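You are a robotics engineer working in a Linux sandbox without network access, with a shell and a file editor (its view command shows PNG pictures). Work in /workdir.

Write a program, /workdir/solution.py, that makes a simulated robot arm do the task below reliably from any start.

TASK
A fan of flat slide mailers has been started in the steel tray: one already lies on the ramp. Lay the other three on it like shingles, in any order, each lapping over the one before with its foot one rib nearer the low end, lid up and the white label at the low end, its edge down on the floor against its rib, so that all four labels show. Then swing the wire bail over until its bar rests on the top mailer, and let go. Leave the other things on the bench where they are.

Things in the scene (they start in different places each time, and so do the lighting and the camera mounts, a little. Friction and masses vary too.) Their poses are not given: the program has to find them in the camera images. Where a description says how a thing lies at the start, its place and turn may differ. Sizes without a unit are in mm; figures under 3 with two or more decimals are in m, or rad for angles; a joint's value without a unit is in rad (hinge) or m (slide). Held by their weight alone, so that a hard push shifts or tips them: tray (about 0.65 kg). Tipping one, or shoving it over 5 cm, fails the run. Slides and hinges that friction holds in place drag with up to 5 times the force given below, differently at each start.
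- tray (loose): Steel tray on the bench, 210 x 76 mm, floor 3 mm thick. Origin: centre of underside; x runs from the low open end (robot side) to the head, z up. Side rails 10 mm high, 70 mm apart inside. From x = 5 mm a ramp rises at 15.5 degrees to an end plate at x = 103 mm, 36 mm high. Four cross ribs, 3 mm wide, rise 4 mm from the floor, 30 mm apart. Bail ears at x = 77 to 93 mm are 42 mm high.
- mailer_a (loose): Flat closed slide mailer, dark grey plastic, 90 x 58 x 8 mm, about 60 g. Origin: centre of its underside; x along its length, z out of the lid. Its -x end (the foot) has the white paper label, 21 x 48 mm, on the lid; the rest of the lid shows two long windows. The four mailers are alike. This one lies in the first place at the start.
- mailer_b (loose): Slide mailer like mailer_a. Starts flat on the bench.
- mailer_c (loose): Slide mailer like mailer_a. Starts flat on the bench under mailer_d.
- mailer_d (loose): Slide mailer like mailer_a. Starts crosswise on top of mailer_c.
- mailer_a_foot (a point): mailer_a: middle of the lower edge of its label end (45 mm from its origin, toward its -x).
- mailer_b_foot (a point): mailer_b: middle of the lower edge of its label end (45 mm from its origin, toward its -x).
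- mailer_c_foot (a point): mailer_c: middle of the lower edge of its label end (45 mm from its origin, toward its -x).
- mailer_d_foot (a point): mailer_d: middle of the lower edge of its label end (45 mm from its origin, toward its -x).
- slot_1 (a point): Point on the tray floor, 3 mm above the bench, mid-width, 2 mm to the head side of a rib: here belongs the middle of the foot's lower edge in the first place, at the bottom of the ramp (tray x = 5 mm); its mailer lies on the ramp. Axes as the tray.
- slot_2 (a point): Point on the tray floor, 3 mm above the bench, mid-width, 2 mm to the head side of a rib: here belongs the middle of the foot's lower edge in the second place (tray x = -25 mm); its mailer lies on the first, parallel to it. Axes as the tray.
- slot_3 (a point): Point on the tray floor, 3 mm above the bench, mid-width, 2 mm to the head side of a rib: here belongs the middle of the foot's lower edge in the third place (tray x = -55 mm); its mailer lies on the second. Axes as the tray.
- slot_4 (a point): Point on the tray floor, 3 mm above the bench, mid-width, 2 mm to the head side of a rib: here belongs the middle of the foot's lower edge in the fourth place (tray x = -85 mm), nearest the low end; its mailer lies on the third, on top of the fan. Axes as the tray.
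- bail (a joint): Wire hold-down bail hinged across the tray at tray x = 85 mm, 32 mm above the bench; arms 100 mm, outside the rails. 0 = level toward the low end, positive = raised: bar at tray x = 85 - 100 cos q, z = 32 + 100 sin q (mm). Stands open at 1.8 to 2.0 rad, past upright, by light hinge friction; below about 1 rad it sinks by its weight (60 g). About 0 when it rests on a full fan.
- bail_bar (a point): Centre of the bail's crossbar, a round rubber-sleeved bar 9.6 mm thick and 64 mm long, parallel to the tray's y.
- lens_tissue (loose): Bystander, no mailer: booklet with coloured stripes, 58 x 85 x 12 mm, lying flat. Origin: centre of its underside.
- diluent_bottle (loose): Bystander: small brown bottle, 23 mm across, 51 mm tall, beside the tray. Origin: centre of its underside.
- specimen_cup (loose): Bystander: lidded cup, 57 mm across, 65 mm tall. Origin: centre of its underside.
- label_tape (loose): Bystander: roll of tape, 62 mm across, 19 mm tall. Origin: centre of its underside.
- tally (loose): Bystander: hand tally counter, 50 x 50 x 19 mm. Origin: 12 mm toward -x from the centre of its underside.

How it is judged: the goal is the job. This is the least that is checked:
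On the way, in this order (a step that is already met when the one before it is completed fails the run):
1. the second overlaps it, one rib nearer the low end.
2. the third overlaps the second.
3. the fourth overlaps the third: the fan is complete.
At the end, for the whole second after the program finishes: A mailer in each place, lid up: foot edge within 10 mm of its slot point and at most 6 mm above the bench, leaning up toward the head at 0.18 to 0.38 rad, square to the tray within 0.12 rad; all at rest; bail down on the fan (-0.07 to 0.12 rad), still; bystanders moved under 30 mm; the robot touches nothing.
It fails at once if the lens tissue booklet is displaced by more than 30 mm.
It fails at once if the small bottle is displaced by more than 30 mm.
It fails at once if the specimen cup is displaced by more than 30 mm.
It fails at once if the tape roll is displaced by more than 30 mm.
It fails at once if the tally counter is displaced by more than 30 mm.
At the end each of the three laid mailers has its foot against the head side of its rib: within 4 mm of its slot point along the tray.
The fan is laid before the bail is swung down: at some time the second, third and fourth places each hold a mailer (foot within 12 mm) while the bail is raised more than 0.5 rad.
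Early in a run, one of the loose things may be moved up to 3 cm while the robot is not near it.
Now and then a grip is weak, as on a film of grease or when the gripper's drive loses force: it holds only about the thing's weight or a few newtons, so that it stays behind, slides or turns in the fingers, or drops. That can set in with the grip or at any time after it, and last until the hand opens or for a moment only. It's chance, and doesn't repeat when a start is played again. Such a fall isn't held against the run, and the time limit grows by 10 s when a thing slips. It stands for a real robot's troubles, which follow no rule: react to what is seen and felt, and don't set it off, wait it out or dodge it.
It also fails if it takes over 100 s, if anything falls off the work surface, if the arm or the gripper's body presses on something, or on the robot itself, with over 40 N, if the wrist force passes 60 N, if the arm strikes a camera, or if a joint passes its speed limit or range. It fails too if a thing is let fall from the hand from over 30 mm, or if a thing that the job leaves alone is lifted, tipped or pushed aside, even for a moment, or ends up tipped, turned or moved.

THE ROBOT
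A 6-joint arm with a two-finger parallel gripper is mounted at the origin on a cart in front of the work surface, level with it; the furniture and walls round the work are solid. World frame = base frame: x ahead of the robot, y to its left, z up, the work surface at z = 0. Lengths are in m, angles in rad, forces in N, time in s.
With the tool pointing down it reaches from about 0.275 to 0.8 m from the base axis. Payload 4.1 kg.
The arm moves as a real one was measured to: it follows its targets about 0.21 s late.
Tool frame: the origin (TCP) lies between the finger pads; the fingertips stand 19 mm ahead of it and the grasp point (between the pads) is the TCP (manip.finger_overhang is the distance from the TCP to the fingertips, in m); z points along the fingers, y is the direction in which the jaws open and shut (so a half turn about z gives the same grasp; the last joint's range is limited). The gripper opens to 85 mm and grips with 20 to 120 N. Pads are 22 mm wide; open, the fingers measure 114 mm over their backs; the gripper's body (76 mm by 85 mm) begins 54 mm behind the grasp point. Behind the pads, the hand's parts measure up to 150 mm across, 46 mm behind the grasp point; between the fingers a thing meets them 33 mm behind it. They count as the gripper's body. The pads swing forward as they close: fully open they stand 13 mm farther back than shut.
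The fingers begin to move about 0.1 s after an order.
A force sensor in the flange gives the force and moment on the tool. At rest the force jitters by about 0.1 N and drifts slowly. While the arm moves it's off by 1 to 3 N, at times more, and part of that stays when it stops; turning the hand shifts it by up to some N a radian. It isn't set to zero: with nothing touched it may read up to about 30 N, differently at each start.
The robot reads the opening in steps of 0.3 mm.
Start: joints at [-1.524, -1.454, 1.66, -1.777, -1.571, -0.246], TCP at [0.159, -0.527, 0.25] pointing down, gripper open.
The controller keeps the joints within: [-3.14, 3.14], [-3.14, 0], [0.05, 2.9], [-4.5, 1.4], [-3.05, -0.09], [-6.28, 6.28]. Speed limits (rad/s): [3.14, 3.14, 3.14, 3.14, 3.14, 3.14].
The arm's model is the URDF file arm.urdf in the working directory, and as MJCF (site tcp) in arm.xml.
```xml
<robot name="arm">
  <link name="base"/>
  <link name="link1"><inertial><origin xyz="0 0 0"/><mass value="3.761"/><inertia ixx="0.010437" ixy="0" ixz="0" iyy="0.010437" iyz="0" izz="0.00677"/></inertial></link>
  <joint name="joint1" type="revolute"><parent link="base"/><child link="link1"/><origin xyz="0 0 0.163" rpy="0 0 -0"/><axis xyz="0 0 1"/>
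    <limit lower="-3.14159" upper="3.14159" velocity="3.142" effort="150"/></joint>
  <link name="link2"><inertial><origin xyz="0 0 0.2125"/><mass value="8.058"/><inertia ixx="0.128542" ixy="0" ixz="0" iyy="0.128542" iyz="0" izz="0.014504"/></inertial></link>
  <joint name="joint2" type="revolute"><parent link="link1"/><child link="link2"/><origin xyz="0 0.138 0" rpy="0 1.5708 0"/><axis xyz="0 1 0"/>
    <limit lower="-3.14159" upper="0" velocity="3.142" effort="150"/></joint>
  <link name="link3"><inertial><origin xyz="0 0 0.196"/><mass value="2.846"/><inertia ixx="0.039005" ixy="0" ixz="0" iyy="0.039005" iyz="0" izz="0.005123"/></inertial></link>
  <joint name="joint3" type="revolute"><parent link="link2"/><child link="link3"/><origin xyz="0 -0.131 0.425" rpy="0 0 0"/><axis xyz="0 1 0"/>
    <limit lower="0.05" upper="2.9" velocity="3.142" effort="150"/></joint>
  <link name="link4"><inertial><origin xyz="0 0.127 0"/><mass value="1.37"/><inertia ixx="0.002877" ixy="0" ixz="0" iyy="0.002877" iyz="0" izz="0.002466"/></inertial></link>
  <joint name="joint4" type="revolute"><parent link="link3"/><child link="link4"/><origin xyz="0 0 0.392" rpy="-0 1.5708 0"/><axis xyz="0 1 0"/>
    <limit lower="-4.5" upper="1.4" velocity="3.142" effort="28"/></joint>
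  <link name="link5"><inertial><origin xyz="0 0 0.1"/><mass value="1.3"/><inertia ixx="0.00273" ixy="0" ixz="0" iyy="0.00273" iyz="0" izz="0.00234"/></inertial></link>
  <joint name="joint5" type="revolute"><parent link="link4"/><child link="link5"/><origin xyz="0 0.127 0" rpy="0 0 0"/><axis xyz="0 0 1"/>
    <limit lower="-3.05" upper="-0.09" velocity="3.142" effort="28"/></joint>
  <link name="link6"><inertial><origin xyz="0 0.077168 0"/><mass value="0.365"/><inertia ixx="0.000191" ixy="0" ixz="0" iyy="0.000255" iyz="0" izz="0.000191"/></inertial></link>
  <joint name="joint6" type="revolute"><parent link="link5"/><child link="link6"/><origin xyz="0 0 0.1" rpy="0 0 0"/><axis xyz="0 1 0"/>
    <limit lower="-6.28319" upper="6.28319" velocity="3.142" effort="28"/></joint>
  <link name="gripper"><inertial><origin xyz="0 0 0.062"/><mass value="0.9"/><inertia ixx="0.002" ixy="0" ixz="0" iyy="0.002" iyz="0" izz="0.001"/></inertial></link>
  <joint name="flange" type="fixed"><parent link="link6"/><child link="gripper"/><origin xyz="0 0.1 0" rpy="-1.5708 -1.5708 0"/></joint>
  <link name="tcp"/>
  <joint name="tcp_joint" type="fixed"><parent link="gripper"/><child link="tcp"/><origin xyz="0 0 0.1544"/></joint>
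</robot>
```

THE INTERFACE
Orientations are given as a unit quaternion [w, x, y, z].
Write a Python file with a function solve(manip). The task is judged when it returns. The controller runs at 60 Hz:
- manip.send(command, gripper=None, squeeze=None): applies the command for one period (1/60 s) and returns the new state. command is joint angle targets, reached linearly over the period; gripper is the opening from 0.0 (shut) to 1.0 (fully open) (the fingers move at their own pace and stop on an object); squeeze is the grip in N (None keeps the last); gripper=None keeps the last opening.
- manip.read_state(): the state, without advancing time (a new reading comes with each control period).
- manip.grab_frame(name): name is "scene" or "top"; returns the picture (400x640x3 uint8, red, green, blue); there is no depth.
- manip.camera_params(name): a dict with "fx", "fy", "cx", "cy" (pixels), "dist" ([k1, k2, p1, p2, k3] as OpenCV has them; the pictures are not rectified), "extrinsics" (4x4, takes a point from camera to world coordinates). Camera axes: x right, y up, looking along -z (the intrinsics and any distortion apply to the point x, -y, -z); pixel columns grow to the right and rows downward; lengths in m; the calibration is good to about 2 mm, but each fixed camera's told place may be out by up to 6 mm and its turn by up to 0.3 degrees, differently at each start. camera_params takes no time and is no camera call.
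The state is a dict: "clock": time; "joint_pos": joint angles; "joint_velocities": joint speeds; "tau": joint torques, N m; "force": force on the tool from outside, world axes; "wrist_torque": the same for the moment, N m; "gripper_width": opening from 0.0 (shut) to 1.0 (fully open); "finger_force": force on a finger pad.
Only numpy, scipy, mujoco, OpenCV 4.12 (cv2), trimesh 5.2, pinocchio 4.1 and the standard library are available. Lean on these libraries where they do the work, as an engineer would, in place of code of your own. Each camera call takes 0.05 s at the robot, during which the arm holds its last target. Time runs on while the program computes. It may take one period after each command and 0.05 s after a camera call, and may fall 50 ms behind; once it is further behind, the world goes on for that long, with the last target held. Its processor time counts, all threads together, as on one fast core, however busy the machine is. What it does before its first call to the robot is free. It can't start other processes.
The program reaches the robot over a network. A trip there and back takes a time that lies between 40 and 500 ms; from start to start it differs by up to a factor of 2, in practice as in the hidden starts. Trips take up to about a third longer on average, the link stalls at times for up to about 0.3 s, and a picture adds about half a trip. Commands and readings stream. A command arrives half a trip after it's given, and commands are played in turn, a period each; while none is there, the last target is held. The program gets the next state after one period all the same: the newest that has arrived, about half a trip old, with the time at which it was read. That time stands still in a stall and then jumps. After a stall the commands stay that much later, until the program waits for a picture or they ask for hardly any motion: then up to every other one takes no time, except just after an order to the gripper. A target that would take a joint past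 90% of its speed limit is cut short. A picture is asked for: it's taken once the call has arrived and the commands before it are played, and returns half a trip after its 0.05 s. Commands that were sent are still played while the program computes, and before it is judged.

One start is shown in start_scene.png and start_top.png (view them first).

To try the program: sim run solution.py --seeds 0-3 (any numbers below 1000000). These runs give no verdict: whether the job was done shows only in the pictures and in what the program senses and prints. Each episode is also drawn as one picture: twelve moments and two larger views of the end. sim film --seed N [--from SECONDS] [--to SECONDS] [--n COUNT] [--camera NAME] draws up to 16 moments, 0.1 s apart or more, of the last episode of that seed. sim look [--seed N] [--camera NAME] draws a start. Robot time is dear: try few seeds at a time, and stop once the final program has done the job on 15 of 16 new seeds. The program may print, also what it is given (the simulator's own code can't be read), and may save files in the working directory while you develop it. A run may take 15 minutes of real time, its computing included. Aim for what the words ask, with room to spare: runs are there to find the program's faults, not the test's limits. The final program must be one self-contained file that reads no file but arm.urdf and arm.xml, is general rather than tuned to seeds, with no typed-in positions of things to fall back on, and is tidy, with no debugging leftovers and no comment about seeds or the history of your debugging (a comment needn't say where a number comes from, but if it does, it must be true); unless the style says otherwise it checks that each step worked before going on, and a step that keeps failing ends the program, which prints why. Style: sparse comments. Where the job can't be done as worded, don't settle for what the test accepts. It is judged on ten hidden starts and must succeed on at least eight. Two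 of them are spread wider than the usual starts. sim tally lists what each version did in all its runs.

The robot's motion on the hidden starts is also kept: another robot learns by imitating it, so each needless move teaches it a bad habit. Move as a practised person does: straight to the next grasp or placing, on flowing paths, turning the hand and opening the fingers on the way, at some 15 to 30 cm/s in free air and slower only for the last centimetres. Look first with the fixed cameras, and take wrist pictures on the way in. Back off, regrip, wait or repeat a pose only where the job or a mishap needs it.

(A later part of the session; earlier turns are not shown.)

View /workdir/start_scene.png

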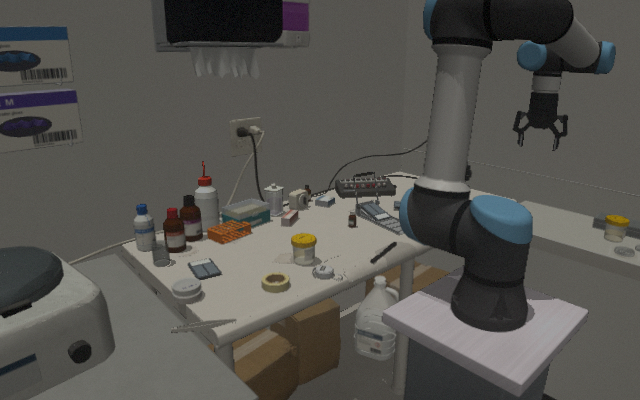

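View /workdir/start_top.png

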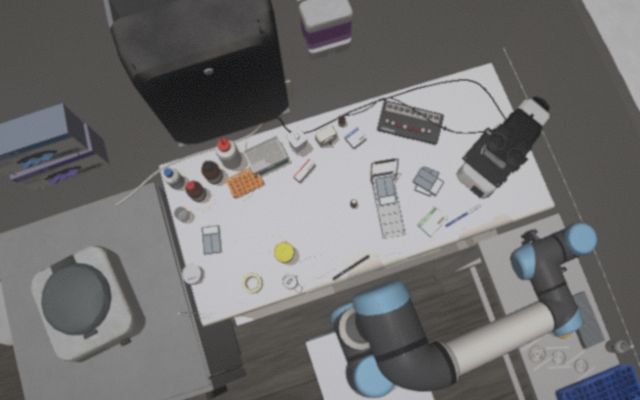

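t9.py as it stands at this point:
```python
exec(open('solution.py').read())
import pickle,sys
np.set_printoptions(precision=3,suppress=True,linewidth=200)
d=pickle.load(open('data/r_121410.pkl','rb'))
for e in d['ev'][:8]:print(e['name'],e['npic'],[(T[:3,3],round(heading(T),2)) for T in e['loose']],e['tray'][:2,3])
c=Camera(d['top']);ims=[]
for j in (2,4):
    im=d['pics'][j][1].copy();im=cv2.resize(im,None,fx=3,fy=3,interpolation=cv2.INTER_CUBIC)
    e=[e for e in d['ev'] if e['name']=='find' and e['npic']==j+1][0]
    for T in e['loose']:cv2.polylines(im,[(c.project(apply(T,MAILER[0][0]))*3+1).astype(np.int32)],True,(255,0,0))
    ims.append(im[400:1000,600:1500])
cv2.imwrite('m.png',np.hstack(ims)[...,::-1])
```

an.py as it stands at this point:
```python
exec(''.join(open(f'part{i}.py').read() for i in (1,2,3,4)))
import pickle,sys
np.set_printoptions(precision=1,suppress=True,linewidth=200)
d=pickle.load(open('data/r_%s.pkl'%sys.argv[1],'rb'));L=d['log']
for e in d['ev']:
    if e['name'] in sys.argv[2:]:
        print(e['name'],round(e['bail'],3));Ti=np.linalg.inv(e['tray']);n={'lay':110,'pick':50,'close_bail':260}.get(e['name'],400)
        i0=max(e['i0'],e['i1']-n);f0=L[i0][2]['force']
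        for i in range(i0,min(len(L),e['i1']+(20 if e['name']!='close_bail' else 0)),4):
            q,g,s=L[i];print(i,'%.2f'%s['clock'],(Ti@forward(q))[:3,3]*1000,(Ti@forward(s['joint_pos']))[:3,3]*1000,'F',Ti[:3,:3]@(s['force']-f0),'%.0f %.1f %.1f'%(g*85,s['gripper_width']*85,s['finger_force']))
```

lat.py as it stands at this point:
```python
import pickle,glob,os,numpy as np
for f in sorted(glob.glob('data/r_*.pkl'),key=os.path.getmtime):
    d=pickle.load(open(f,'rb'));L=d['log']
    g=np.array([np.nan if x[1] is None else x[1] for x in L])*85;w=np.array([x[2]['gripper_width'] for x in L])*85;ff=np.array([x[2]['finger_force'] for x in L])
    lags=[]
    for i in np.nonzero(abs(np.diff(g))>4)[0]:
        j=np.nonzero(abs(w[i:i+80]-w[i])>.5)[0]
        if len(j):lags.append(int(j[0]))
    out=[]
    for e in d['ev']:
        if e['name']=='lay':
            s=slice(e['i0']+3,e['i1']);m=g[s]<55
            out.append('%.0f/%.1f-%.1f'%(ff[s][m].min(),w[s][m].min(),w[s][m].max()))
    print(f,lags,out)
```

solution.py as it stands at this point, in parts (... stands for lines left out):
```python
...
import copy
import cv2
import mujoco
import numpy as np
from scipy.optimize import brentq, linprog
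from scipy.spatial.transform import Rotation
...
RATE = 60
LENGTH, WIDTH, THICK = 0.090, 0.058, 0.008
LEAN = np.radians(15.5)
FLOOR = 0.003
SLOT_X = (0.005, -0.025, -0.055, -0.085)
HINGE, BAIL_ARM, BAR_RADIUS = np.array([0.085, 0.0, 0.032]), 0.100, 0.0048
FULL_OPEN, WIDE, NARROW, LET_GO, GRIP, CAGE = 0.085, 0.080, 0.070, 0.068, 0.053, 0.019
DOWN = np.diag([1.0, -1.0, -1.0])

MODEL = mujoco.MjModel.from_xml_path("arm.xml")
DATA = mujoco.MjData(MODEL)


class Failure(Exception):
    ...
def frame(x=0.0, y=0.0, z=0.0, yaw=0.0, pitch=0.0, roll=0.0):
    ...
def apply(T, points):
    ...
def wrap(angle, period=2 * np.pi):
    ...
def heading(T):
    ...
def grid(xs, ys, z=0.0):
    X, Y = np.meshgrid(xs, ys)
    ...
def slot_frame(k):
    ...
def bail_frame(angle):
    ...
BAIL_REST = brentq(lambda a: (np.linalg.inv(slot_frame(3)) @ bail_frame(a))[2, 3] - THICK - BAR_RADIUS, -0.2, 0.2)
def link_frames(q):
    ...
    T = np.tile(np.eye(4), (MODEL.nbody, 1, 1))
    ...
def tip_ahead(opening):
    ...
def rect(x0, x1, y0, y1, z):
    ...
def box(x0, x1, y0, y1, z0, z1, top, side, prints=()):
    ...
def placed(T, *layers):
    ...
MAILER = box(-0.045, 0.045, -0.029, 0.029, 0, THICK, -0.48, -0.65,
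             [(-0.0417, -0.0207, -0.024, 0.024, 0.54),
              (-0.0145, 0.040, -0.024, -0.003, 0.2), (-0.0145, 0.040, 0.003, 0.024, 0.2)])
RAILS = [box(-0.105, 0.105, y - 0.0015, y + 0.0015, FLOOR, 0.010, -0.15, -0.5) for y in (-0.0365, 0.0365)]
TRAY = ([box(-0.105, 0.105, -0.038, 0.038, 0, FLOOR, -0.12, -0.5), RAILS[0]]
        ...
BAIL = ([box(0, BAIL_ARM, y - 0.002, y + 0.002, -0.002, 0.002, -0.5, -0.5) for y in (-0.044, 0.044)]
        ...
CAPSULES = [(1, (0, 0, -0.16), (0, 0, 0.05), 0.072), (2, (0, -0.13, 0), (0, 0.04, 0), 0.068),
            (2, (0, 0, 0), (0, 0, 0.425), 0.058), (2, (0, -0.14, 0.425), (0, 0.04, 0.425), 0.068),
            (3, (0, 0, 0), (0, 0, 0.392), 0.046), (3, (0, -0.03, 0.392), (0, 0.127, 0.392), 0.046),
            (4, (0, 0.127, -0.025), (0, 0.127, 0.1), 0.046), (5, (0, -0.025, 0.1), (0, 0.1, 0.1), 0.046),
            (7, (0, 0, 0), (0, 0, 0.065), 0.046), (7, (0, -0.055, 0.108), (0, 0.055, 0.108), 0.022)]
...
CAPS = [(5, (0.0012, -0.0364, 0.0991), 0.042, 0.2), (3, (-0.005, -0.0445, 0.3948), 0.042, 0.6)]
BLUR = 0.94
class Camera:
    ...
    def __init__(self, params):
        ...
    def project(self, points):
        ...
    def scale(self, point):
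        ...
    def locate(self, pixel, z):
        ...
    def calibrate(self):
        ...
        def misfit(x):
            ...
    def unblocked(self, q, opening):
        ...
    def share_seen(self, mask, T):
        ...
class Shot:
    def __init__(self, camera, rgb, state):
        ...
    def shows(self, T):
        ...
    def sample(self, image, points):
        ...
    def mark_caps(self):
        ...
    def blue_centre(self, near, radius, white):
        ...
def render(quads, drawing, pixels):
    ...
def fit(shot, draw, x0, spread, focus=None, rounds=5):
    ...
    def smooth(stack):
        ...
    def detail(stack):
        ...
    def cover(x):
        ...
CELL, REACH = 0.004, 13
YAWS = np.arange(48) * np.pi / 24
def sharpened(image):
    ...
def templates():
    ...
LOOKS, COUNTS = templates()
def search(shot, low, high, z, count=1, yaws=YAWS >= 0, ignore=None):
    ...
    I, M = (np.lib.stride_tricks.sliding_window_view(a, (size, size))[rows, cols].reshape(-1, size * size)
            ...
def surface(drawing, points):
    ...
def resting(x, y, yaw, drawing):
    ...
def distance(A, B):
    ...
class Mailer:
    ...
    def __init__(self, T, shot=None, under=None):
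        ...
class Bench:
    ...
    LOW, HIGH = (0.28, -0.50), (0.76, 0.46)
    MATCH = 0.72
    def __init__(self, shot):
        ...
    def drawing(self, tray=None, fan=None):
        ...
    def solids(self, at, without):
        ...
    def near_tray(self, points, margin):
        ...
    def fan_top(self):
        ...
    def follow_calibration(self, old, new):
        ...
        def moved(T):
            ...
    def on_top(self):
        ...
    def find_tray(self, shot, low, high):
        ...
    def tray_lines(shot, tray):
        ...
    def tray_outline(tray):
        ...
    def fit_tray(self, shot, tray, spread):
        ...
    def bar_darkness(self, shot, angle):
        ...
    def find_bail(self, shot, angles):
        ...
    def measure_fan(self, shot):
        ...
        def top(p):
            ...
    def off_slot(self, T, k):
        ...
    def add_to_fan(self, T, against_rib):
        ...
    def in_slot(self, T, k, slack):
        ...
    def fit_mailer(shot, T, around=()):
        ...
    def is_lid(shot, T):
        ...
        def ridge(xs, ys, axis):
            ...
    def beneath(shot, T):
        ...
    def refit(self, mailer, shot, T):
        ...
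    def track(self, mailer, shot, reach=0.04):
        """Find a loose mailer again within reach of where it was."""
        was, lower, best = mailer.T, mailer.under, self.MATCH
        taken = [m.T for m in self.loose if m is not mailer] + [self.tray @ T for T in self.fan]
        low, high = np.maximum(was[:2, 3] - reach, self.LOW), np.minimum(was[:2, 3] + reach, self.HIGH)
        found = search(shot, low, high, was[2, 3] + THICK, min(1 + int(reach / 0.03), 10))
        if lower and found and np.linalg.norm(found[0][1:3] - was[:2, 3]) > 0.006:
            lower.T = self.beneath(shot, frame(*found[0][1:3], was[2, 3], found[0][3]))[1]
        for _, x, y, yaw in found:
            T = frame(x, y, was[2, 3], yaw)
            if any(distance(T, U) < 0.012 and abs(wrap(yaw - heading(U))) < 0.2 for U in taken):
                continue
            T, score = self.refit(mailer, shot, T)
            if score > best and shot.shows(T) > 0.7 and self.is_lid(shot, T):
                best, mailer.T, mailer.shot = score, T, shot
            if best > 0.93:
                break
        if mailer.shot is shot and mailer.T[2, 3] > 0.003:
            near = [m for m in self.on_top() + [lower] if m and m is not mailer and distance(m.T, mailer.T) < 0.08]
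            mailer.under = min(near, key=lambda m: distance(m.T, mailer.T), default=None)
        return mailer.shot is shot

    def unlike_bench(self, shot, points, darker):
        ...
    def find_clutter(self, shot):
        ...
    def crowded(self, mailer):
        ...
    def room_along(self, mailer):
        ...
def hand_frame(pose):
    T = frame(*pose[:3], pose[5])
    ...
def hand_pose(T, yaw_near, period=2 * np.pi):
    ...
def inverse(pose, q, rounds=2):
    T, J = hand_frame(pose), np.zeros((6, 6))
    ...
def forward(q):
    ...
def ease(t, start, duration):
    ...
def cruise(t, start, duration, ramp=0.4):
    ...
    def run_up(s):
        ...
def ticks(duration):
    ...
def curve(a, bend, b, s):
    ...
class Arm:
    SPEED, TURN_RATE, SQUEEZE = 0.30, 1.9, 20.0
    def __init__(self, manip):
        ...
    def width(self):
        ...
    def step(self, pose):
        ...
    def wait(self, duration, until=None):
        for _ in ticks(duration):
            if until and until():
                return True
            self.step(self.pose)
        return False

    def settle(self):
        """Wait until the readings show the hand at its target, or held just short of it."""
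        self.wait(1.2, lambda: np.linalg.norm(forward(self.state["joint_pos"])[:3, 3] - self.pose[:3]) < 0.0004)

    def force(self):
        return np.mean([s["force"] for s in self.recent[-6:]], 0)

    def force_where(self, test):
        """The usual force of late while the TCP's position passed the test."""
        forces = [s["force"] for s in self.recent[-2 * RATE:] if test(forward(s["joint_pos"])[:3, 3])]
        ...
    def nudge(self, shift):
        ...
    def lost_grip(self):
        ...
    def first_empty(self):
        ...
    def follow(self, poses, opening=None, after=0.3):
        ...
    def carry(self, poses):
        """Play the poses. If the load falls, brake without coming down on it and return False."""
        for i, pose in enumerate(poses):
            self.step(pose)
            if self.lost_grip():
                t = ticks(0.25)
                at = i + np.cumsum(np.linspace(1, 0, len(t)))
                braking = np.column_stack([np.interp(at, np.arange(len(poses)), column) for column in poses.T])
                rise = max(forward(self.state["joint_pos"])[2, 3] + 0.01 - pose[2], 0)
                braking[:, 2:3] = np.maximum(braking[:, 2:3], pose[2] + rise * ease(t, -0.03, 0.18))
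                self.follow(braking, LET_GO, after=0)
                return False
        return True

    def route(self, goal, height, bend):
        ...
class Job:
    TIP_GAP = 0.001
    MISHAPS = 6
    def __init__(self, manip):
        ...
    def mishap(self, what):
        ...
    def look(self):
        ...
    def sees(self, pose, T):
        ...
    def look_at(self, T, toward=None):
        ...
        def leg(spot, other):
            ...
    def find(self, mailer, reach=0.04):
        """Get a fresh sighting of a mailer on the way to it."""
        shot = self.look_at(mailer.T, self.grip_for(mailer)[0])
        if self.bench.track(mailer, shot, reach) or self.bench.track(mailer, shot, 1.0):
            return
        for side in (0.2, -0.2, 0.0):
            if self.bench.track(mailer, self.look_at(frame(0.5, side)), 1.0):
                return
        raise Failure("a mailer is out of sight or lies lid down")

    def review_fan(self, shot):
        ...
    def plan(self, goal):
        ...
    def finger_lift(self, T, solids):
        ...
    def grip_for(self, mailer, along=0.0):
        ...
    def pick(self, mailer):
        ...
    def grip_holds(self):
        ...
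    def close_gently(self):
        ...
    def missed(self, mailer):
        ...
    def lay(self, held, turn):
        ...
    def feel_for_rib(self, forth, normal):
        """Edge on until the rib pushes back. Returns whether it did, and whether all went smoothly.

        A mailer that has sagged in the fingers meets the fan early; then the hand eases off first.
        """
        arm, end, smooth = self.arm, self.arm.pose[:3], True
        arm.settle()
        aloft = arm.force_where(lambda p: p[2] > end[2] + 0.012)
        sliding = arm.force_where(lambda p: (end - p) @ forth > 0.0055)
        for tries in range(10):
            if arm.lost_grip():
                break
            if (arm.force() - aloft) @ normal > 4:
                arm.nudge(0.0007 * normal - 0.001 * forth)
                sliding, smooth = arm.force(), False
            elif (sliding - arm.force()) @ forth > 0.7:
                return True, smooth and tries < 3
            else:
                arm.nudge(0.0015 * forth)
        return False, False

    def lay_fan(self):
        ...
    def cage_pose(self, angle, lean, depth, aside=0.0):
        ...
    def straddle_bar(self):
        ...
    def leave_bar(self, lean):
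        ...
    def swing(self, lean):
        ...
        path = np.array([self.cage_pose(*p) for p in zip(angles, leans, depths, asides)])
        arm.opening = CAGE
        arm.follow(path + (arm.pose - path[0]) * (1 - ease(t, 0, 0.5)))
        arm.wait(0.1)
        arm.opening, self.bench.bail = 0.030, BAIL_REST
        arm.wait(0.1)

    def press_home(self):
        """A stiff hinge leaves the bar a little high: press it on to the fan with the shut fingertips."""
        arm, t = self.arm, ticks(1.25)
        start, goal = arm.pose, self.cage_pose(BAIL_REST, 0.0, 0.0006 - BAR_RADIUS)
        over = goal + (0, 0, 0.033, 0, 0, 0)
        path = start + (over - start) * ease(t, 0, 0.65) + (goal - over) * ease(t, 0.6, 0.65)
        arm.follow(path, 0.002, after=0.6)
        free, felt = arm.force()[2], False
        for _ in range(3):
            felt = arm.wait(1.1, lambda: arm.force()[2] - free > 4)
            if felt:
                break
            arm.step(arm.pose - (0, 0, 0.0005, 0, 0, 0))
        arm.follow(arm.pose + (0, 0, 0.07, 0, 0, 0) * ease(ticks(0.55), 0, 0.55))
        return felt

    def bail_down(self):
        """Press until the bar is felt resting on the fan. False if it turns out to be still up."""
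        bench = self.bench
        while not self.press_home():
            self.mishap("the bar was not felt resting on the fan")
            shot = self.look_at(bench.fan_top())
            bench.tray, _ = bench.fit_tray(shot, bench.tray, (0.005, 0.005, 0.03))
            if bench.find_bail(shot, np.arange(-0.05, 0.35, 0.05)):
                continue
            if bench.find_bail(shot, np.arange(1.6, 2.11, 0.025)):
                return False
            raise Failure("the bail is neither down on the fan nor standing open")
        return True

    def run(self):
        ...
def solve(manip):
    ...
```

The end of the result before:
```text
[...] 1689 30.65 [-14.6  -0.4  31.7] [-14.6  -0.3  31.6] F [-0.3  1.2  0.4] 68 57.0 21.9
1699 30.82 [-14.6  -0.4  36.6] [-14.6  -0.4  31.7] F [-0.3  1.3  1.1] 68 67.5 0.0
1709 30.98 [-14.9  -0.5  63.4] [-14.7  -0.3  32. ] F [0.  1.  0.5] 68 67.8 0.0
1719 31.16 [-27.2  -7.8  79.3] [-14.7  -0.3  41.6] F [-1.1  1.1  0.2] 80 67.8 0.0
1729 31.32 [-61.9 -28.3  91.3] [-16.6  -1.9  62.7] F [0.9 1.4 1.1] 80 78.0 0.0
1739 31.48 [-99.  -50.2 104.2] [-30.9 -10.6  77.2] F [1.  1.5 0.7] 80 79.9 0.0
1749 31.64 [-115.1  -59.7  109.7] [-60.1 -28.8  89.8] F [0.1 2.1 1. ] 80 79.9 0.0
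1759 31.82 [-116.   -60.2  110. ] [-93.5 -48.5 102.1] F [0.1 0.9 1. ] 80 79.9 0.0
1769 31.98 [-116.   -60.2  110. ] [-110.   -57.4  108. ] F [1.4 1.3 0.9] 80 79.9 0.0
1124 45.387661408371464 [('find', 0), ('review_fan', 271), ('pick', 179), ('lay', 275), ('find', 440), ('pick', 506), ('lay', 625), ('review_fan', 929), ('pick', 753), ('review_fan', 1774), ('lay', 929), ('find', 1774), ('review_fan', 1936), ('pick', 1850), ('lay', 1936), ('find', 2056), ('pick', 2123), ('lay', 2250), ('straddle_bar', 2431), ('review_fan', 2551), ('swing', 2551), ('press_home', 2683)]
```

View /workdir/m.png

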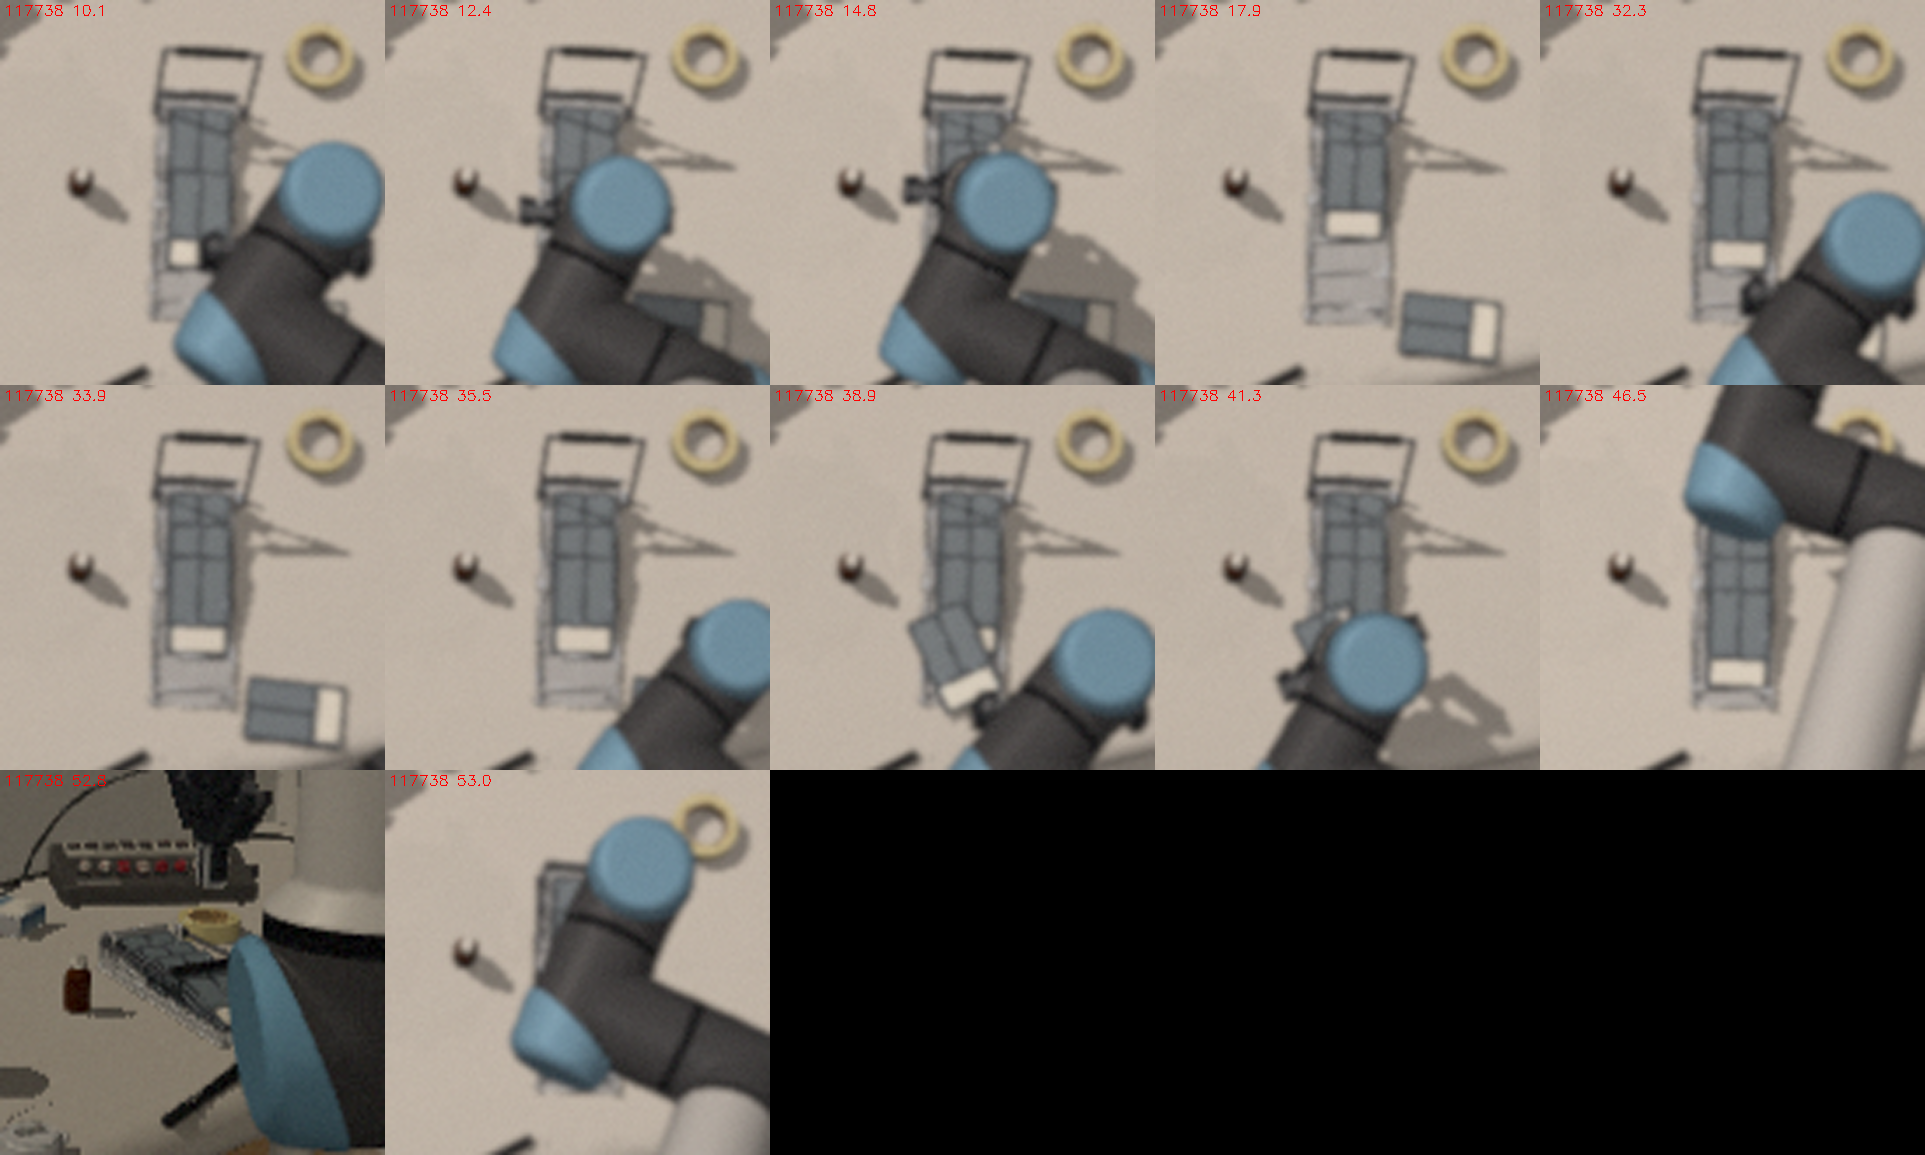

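```bash
cd /workdir && OMP_NUM_THREADS=1 python3 - <<'E'
import pickle,numpy as np
exec(open('solution.py').read())
np.set_printoptions(precision=1,suppress=True,linewidth=200)
d=pickle.load(open('data/r_117738.pkl','rb'));L=d['log']
print(np.abs([x[2]['joint_velocities'] for x in L[1130:1190:4]]).max(1)*1000)
for e in [e for e in d['ev'] if e['name'] in('lay',)][1:5:3]+[e for e in d['ev'] if e['name']=='press_home']:
  Ti=np.linalg.inv(e['tray']);f0=L[e['i1']-70][2]['force'];print(e['name'])
  for i in range(e['i1']-(70 if e['name']=='lay' else 130),min(len(L),e['i1']+16),4):
    q,g,s=L[i];print(i,'%.2f'%s['clock'],(Ti@forward(q))[:3,3]*1000,(Ti@forward(s['joint_pos']))[:3,3]*1000,'F',Ti[:3,:3]@(s['force']-f0),'%.0f %.1f %.1f'%(g*85,s['gripper_width']*85,s['finger_force']))
E
```

```text
[29.3 14.5  9.3  3.   2.2  2.   1.6  1.   0.7  1.3  0.6  1.1  1.1  2.1  1.7]
lay
683 13.38 [23.6  0.2 35.2] [15.4 -0.3 93.2] F [0. 0. 0.] 53 57.0 21.5
687 13.43 [23.4  0.2 34. ] [18.5 -0.2 87.9] F [0.7 0.8 0.3] 53 57.0 21.5
691 13.49 [22.5  0.2 33.7] [20.8 -0.2 79.7] F [ 0.1 -0.5  0.7] 53 57.0 21.5
695 13.57 [21.   0.2 33.3] [22.4 -0.1 66.5] F [-0.1 -0.8 -0.1] 53 57.0 21.5
699 13.62 [19.   0.2 32.8] [23.  -0.  56.4] F [-0.1  0.1 -1.2] 53 57.0 21.5
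703 13.71 [16.9  0.2 32.3] [23.3  0.1 45.5] F [-0.  -0.2 -1.7] 53 57.0 21.5
707 13.76 [15.1  0.2 31.9] [23.2  0.1 41.3] F [-0.3  0.3 -0.9] 53 57.0 21.5
711 13.83 [14.   0.2 31.7] [22.7  0.2 37.4] F [-0.4  0.  -0.9] 53 57.0 21.5
715 13.90 [13.6  0.2 31.6] [21.8  0.2 35.5] F [ 0.6  0.4 -1. ] 53 57.0 21.5
719 13.97 [13.5  0.2 31.6] [20.4  0.2 34.1] F [ 0.8  0.7 -0.9] 53 57.0 21.5
723 14.04 [13.5  0.2 31.6] [18.5  0.2 33.1] F [ 0.2  0.7 -0.4] 53 57.0 21.5
727 14.11 [13.5  0.2 31.6] [16.9  0.2 32.5] F [-0.   0.3 -0.6] 53 57.0 21.5
731 14.15 [13.5  0.2 31.6] [16.   0.2 32.2] F [ 1.3 -0.  -0.8] 53 57.0 21.5
735 14.23 [13.5  0.2 31.6] [15.   0.2 32.1] F [1.5 0.4 0. ] 53 57.0 21.5
739 14.31 [13.5  0.2 31.6] [14.3  0.2 31.9] F [ 1.4  0.5 -0.3] 53 57.0 21.5
743 14.37 [13.5  0.2 31.6] [14.   0.2 31.8] F [ 1.6  0.2 -0.2] 53 57.0 21.5
747 14.43 [13.5  0.2 31.6] [13.8  0.2 31.8] F [ 1.3 -0.  -0.1] 68 57.0 21.5
751 14.51 [13.5  0.2 31.6] [13.7  0.2 31.7] F [1.6 0.  0.2] 68 57.0 21.5
755 14.80 [13.5  0.2 32.1] [13.5  0.2 31.6] F [0.4 0.1 0.4] 68 67.8 0.0
759 14.85 [13.5  0.2 36.4] [13.5  0.2 31.6] F [0.3 0.  0.5] 68 67.8 0.0
763 14.93 [13.5  0.2 46.6] [13.5  0.2 31.6] F [0.5 0.2 0.5] 68 67.8 0.0
767 15.01 [13.5  0.2 61.4] [13.4  0.2 31.8] F [0.5 0.1 0.2] 68 67.8 0.0
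lay
2361 43.16 [-47.2   0.   32.7] [-46.3  -0.1  33.1] F [0. 0. 0.] 53 57.0 21.7
2365 43.23 [-47.2   0.   32.7] [-46.5  -0.1  33.1] F [-0.1 -0.   0.4] 53 57.0 21.8
2369 43.29 [-47.2   0.   32.7] [-46.7  -0.1  33.1] F [0.1 0.1 0.6] 53 57.0 21.8
2373 43.37 [-47.2   0.   32.7] [-46.7  -0.1  33.1] F [ 0.2 -0.   0.8] 53 57.0 21.8
2377 43.41 [-47.2   0.   32.7] [-46.8  -0.1  33.1] F [0.3 0.  0.6] 53 57.0 21.8
2381 43.48 [-47.2   0.   32.7] [-46.8  -0.1  33.1] F [0.1 0.1 0.7] 53 57.0 21.8
2385 43.57 [-47.2   0.   32.7] [-46.8  -0.1  33.1] F [ 0.2 -0.2  0.8] 53 57.0 21.8
2389 43.63 [-47.2   0.   32.7] [-46.8  -0.1  33.1] F [ 0.2 -0.4  0.6] 53 57.0 21.8
2393 43.69 [-47.2   0.   32.7] [-46.8  -0.1  33.1] F [ 0.3 -0.2  0.8] 53 57.0 21.8
2397 43.75 [-47.2   0.   32.7] [-46.8  -0.1  33.1] F [ 0.1 -0.3  0.7] 53 57.0 21.8
2401 43.82 [-47.2   0.   32.7] [-46.8  -0.1  33.1] F [0.1 0.1 1.1] 53 57.0 21.8
2405 43.89 [-47.2   0.   32.7] [-46.8  -0.1  33.1] F [0.3 0.2 0.8] 53 57.0 21.8
2409 43.97 [-47.2   0.   32.7] [-46.8  -0.1  33.1] F [ 0.3 -0.1  0.7] 53 57.0 21.8
2413 44.02 [-47.2   0.   32.7] [-46.8  -0.1  33.1] F [ 0.2 -0.1  0.9] 53 57.0 21.8
2417 44.10 [-47.2   0.   32.7] [-46.8  -0.1  33.1] F [ 0.4 -0.2  0.7] 53 57.0 21.8
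2421 44.16 [-47.2   0.   32.7] [-46.8  -0.1  33.1] F [ 0.3 -0.1  0.7] 68 57.0 21.8
2425 44.21 [-47.2   0.   32.7] [-46.8  -0.1  33.1] F [ 0.4 -0.2  0.6] 68 57.0 21.8
2429 44.29 [-47.2   0.   32.7] [-46.8  -0.1  33.1] F [ 0.3 -0.2  0.6] 68 57.0 21.8
2433 44.36 [-47.2   0.   32.9] [-46.8  -0.1  33.1] F [-1.9 -0.9 -1.8] 68 58.3 0.0
2437 44.43 [-47.2   0.   34.8] [-47.2  -0.   32.7] F [-1.9 -0.2 -1.8] 68 67.5 0.0
2441 44.48 [-47.2   0.   40. ] [-47.2  -0.   32.7] F [-1.9 -0.3 -2.2] 68 67.8 0.0
2445 44.57 [-47.2   0.   48.9] [-47.2   0.   32.7] F [-2.  -0.3 -2.2] 68 67.8 0.0
press_home
2750 49.87 [-14.9   0.   61.1] [-14.7  -0.1  85.2] F [ 0.8 -0.4 -0.9] 2 1.9 0.0
2754 49.95 [-14.9   0.   59.8] [-14.8  -0.1  79.6] F [ 0.6 -0.5 -0.6] 2 1.9 0.3
2758 50.01 [-14.9   0.   59.7] [-14.8  -0.1  75.2] F [ 1.1 -0.1 -0.7] 2 1.9 0.3
2762 50.08 [-14.9  -0.   59.7] [-14.9  -0.   69.7] F [ 1.4 -0.5 -0.9] 2 1.9 0.2
2766 50.14 [-14.9  -0.   59.7] [-14.9  -0.   66.2] F [ 1.1 -0.2 -0.9] 2 1.9 0.2
2770 50.22 [-14.9   0.   59.7] [-14.9  -0.   63.2] F [ 0.7 -0.5 -1.5] 2 1.9 0.2
2774 50.27 [-14.9  -0.   59.7] [-15.   -0.   61.9] F [ 1.2 -0.7 -1.1] 2 1.9 0.2
2778 50.35 [-14.9  -0.   59.7] [-15.    0.   60.7] F [ 0.6 -0.2 -0.8] 2 1.9 0.2
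2782 50.41 [-14.9   0.   59.7] [-15.    0.   60.2] F [ 0.5 -0.3 -1. ] 2 1.9 0.2
2786 50.48 [-14.9  -0.   59.7] [-15.   0.  60.] F [ 0.9 -0.  -1. ] 2 1.9 0.2
2790 50.55 [-14.9  -0.   59.7] [-15.   -0.   59.8] F [ 0.8 -0.1 -0.9] 2 1.9 0.3
2794 50.61 [-14.9   0.   59.7] [-15.   -0.   59.7] F [ 0.4 -0.2 -0.2] 2 1.9 0.6
2798 50.67 [-14.9  -0.   59.7] [-15.    0.   59.7] F [ 0.  -0.  -0.3] 2 1.9 0.7
2802 50.75 [-14.9  -0.   59.7] [-14.9  -0.   59.7] F [ 0.2 -0.1 -0. ] 2 1.9 0.8
2806 50.80 [-14.9   0.   59.7] [-14.9  -0.   59.7] F [-0.  -0.3 -0.3] 2 1.9 0.8
2810 50.88 [-14.9  -0.   59.7] [-15.   -0.   59.7] F [0. 0. 0.] 2 1.9 0.9
2814 50.94 [-14.9  -0.   59.7] [-14.9  -0.   59.7] F [-0.1 -0.   0. ] 2 1.9 0.9
2818 51.01 [-14.9   0.   59.7] [-14.9  -0.   59.7] F [0.1 0.3 0.2] 2 1.9 0.9
2822 51.08 [-14.9  -0.   59.7] [-14.9  -0.   59.7] F [0.1 0.1 0.2] 2 1.9 0.9
2826 51.15 [-14.9  -0.   59.2] [-14.9  -0.   59.7] F [-0.  -0.2 -0.1] 2 1.9 0.9
2830 51.20 [-14.9  -0.   59.2] [-14.9  -0.   59.7] F [0.3 0.  0.2] 2 1.9 0.9
2834 51.28 [-14.9   0.   59.2] [-14.9  -0.   59.7] F [-0.3  0.1  0.5] 2 1.9 0.9
2838 51.33 [-14.9   0.   59.2] [-14.9  -0.   59.6] F [-0.5 -0.1  1. ] 2 1.9 1.3
2842 51.41 [-14.9  -0.   59.2] [-14.9  -0.   59.5] F [-1.3  0.1  3.3] 2 1.9 2.5
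2846 51.47 [-14.9   0.   59.2] [-14.9  -0.   59.5] F [-1.3  0.4  3.8] 2 1.9 2.8
2850 51.54 [-14.9   0.   60.2] [-14.9  -0.   59.5] F [-1.5  0.2  4.3] 2 1.9 3.0
2854 51.61 [-14.9   0.   65.9] [-14.8  -0.   59.4] F [-1.6  0.2  4.6] 2 1.9 3.1
2858 51.67 [-14.9   0.   77.1] [-14.8  -0.   59.4] F [-1.4  0.2  4.9] 2 1.9 3.2
2862 51.74 [-14.9   0.   92.2] [-14.9  -0.   59.6] F [-0.2 -0.1  0.9] 2 1.9 1.4
2866 51.81 [-14.9   0.  107.7] [-15.    0.   60.9] F [ 1.1 -0.8 -2.9] 2 1.9 0.0
2870 51.88 [-14.9   0.  120.1] [-15.1   0.1  65.1] F [ 0.6 -0.5 -3.6] 2 1.9 0.0
2874 51.93 [-14.9   0.  127.2] [-15.    0.   71.8] F [ 0.8 -0.2 -3.7] 2 1.9 0.0
2878 52.00 [-14.9   0.  129.1] [-14.8  -0.1  82.5] F [ 1.4  0.  -2.6] 2 1.9 0.0
```

```bash
cd /workdir && python3 - <<'E'
p=open('part3.py').read()
old=p[p.index('    def settle(self):'):p.index('    def force(self):')]
new='''    def lag(self):
        """How far the TCP's last reading is from its target."""
        return forward(self.state["joint_pos"])[:3, 3] - self.pose[:3]

    def settle(self):
        """Wait until the readings show the hand at its target, or held short of it."""
        since = self.state["clock"]
        self.wait(1.2, lambda: np.linalg.norm(self.lag()) < 0.0004 or (
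            self.state["clock"] > since + 0.35 and np.abs(self.state["joint_velocities"]).max() < 0.008))

'''
p=p.replace(old,new)
p=p.replace('''rise = max(forward(self.state["joint_pos"])[2, 3] + 0.01 - pose[2], 0)''','''rise = max(self.lag()[2] + 0.01, 0)''')
open('part3.py','w').write(p)
p=open('part4.py').read()
p=p.replace('''            if (arm.force() - aloft) @ normal > 4:
                arm.nudge(0.0007 * normal - 0.001 * forth)
''','''            pressing = (arm.force() - aloft) @ normal
            if pressing > 4:
                arm.nudge(arm.lag() + (0.0003 + pressing / STIFFNESS) * normal)
''')
p=p.replace("0.0006 - BAR_RADIUS","0.0011 - BAR_RADIUS").replace("arm.force()[2] - free > 4)","arm.force()[2] - free > 3)")
p=p.replace('''        shot = self.look_at(mailer.T, self.grip_for(mailer)[0])
''','''        area = mailer.T @ np.diag([1.7, 2, 1, 1]) if mailer.fallen else mailer.T
        shot = self.look_at(area, self.grip_for(mailer)[0])
''')
open('part4.py','w').write(p)
p=open('part1.py').read()
p=p.replace("DOWN = np.diag","STIFFNESS = 40e3\nDOWN = np.diag")
open('part1.py','w').write(p)
p=open('part2.py').read()
p=p.replace('''        taken = [m.T for m in self.loose if m is not mailer] + [self.tray @ T for T in self.fan]
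''','''        taken = [(m.T, 0.04) for m in self.loose if m is not mailer] + [(self.tray @ T, 0.012) for T in self.fan]
''')
p=p.replace('''if any(distance(T, U) < 0.012 and abs(wrap(yaw - heading(U))) < 0.2 for U in taken):''','''if any(distance(T, U) < near and abs(wrap(yaw - heading(U), np.pi)) < 0.25 for U, near in taken):''')
p=p.replace('''            near = [m for m in self.on_top() + [lower] if m and m is not mailer and distance(m.T, mailer.T) < 0.08]
            mailer.under = min(near,''','''            below = [m for m in self.on_top() + [lower] if m and m is not mailer and distance(m.T, mailer.T) < 0.08]
            mailer.under = min(below,''')
open('part2.py','w').write(p)
E
cat > t9.py <<'E'
import pickle,glob,os,numpy as np
exec(open('solution.py').read())
for f in sorted(glob.glob('data/r_*.pkl'),key=os.path.getmtime):
    d=pickle.load(open(f,'rb'));e=d['ev'][0]
    if len(e['loose'])==3:print(f,[np.round(T[:3,3],3) for T in e['loose']],round(wrap(heading(e['loose'][0])-heading(e['loose'][2]),np.pi),2))
E
cat part[1-4].py > solution.py; OMP_NUM_THREADS=1 python3 t9.py
```

```text
data/r_140435.pkl [array([0.563, 0.232, 0.   ]), array([0.435, 0.32 , 0.008]), array([0.427, 0.312, 0.   ])] 0.6
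data/r_140211.pkl [array([ 0.388, -0.362,  0.   ]), array([0.581, 0.362, 0.008]), array([0.573, 0.362, 0.   ])] 0.65
data/r_126483.pkl [array([ 0.473, -0.287,  0.   ]), array([0.6  , 0.325, 0.008]), array([0.6  , 0.325, 0.   ])] -1.13
data/r_116820.pkl [array([ 0.44 , -0.254,  0.   ]), array([0.44 , 0.32 , 0.008]), array([0.456, 0.3  , 0.   ])] -0.3
data/r_141733.pkl [array([ 0.592, -0.341,  0.008]), array([ 0.432, -0.347,  0.   ]), array([ 0.591, -0.343,  0.   ])] 1.3
data/r_142401.pkl [array([ 0.388, -0.312,  0.008]), array([ 0.533, -0.327,  0.   ]), array([ 0.393, -0.313,  0.   ])] 0.97
data/r_114422.pkl [array([0.434, 0.188, 0.008]), array([ 0.593, -0.263,  0.   ]), array([0.432, 0.193, 0.   ])] 0.96
data/r_141531.pkl [array([ 0.433, -0.375,  0.008]), array([ 0.622, -0.335,  0.   ]), array([ 0.438, -0.373,  0.   ])] 1.2
data/r_124600.pkl [array([0.546, 0.387, 0.008]), array([0.419, 0.199, 0.   ]), array([0.556, 0.385, 0.   ])] 1.19
data/r_115692.pkl [array([ 0.601, -0.342,  0.008]), array([0.422, 0.243, 0.   ]), array([ 0.604, -0.34 ,  0.   ])] 1.22
data/r_121410.pkl [array([ 0.605, -0.272,  0.008]), array([ 0.422, -0.41 ,  0.   ]), array([ 0.612, -0.269,  0.   ])] 1.08
data/r_117738.pkl [array([0.374, 0.26 , 0.008]), array([ 0.356, -0.283,  0.   ]), array([0.367, 0.252, 0.   ])] 1.02
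```

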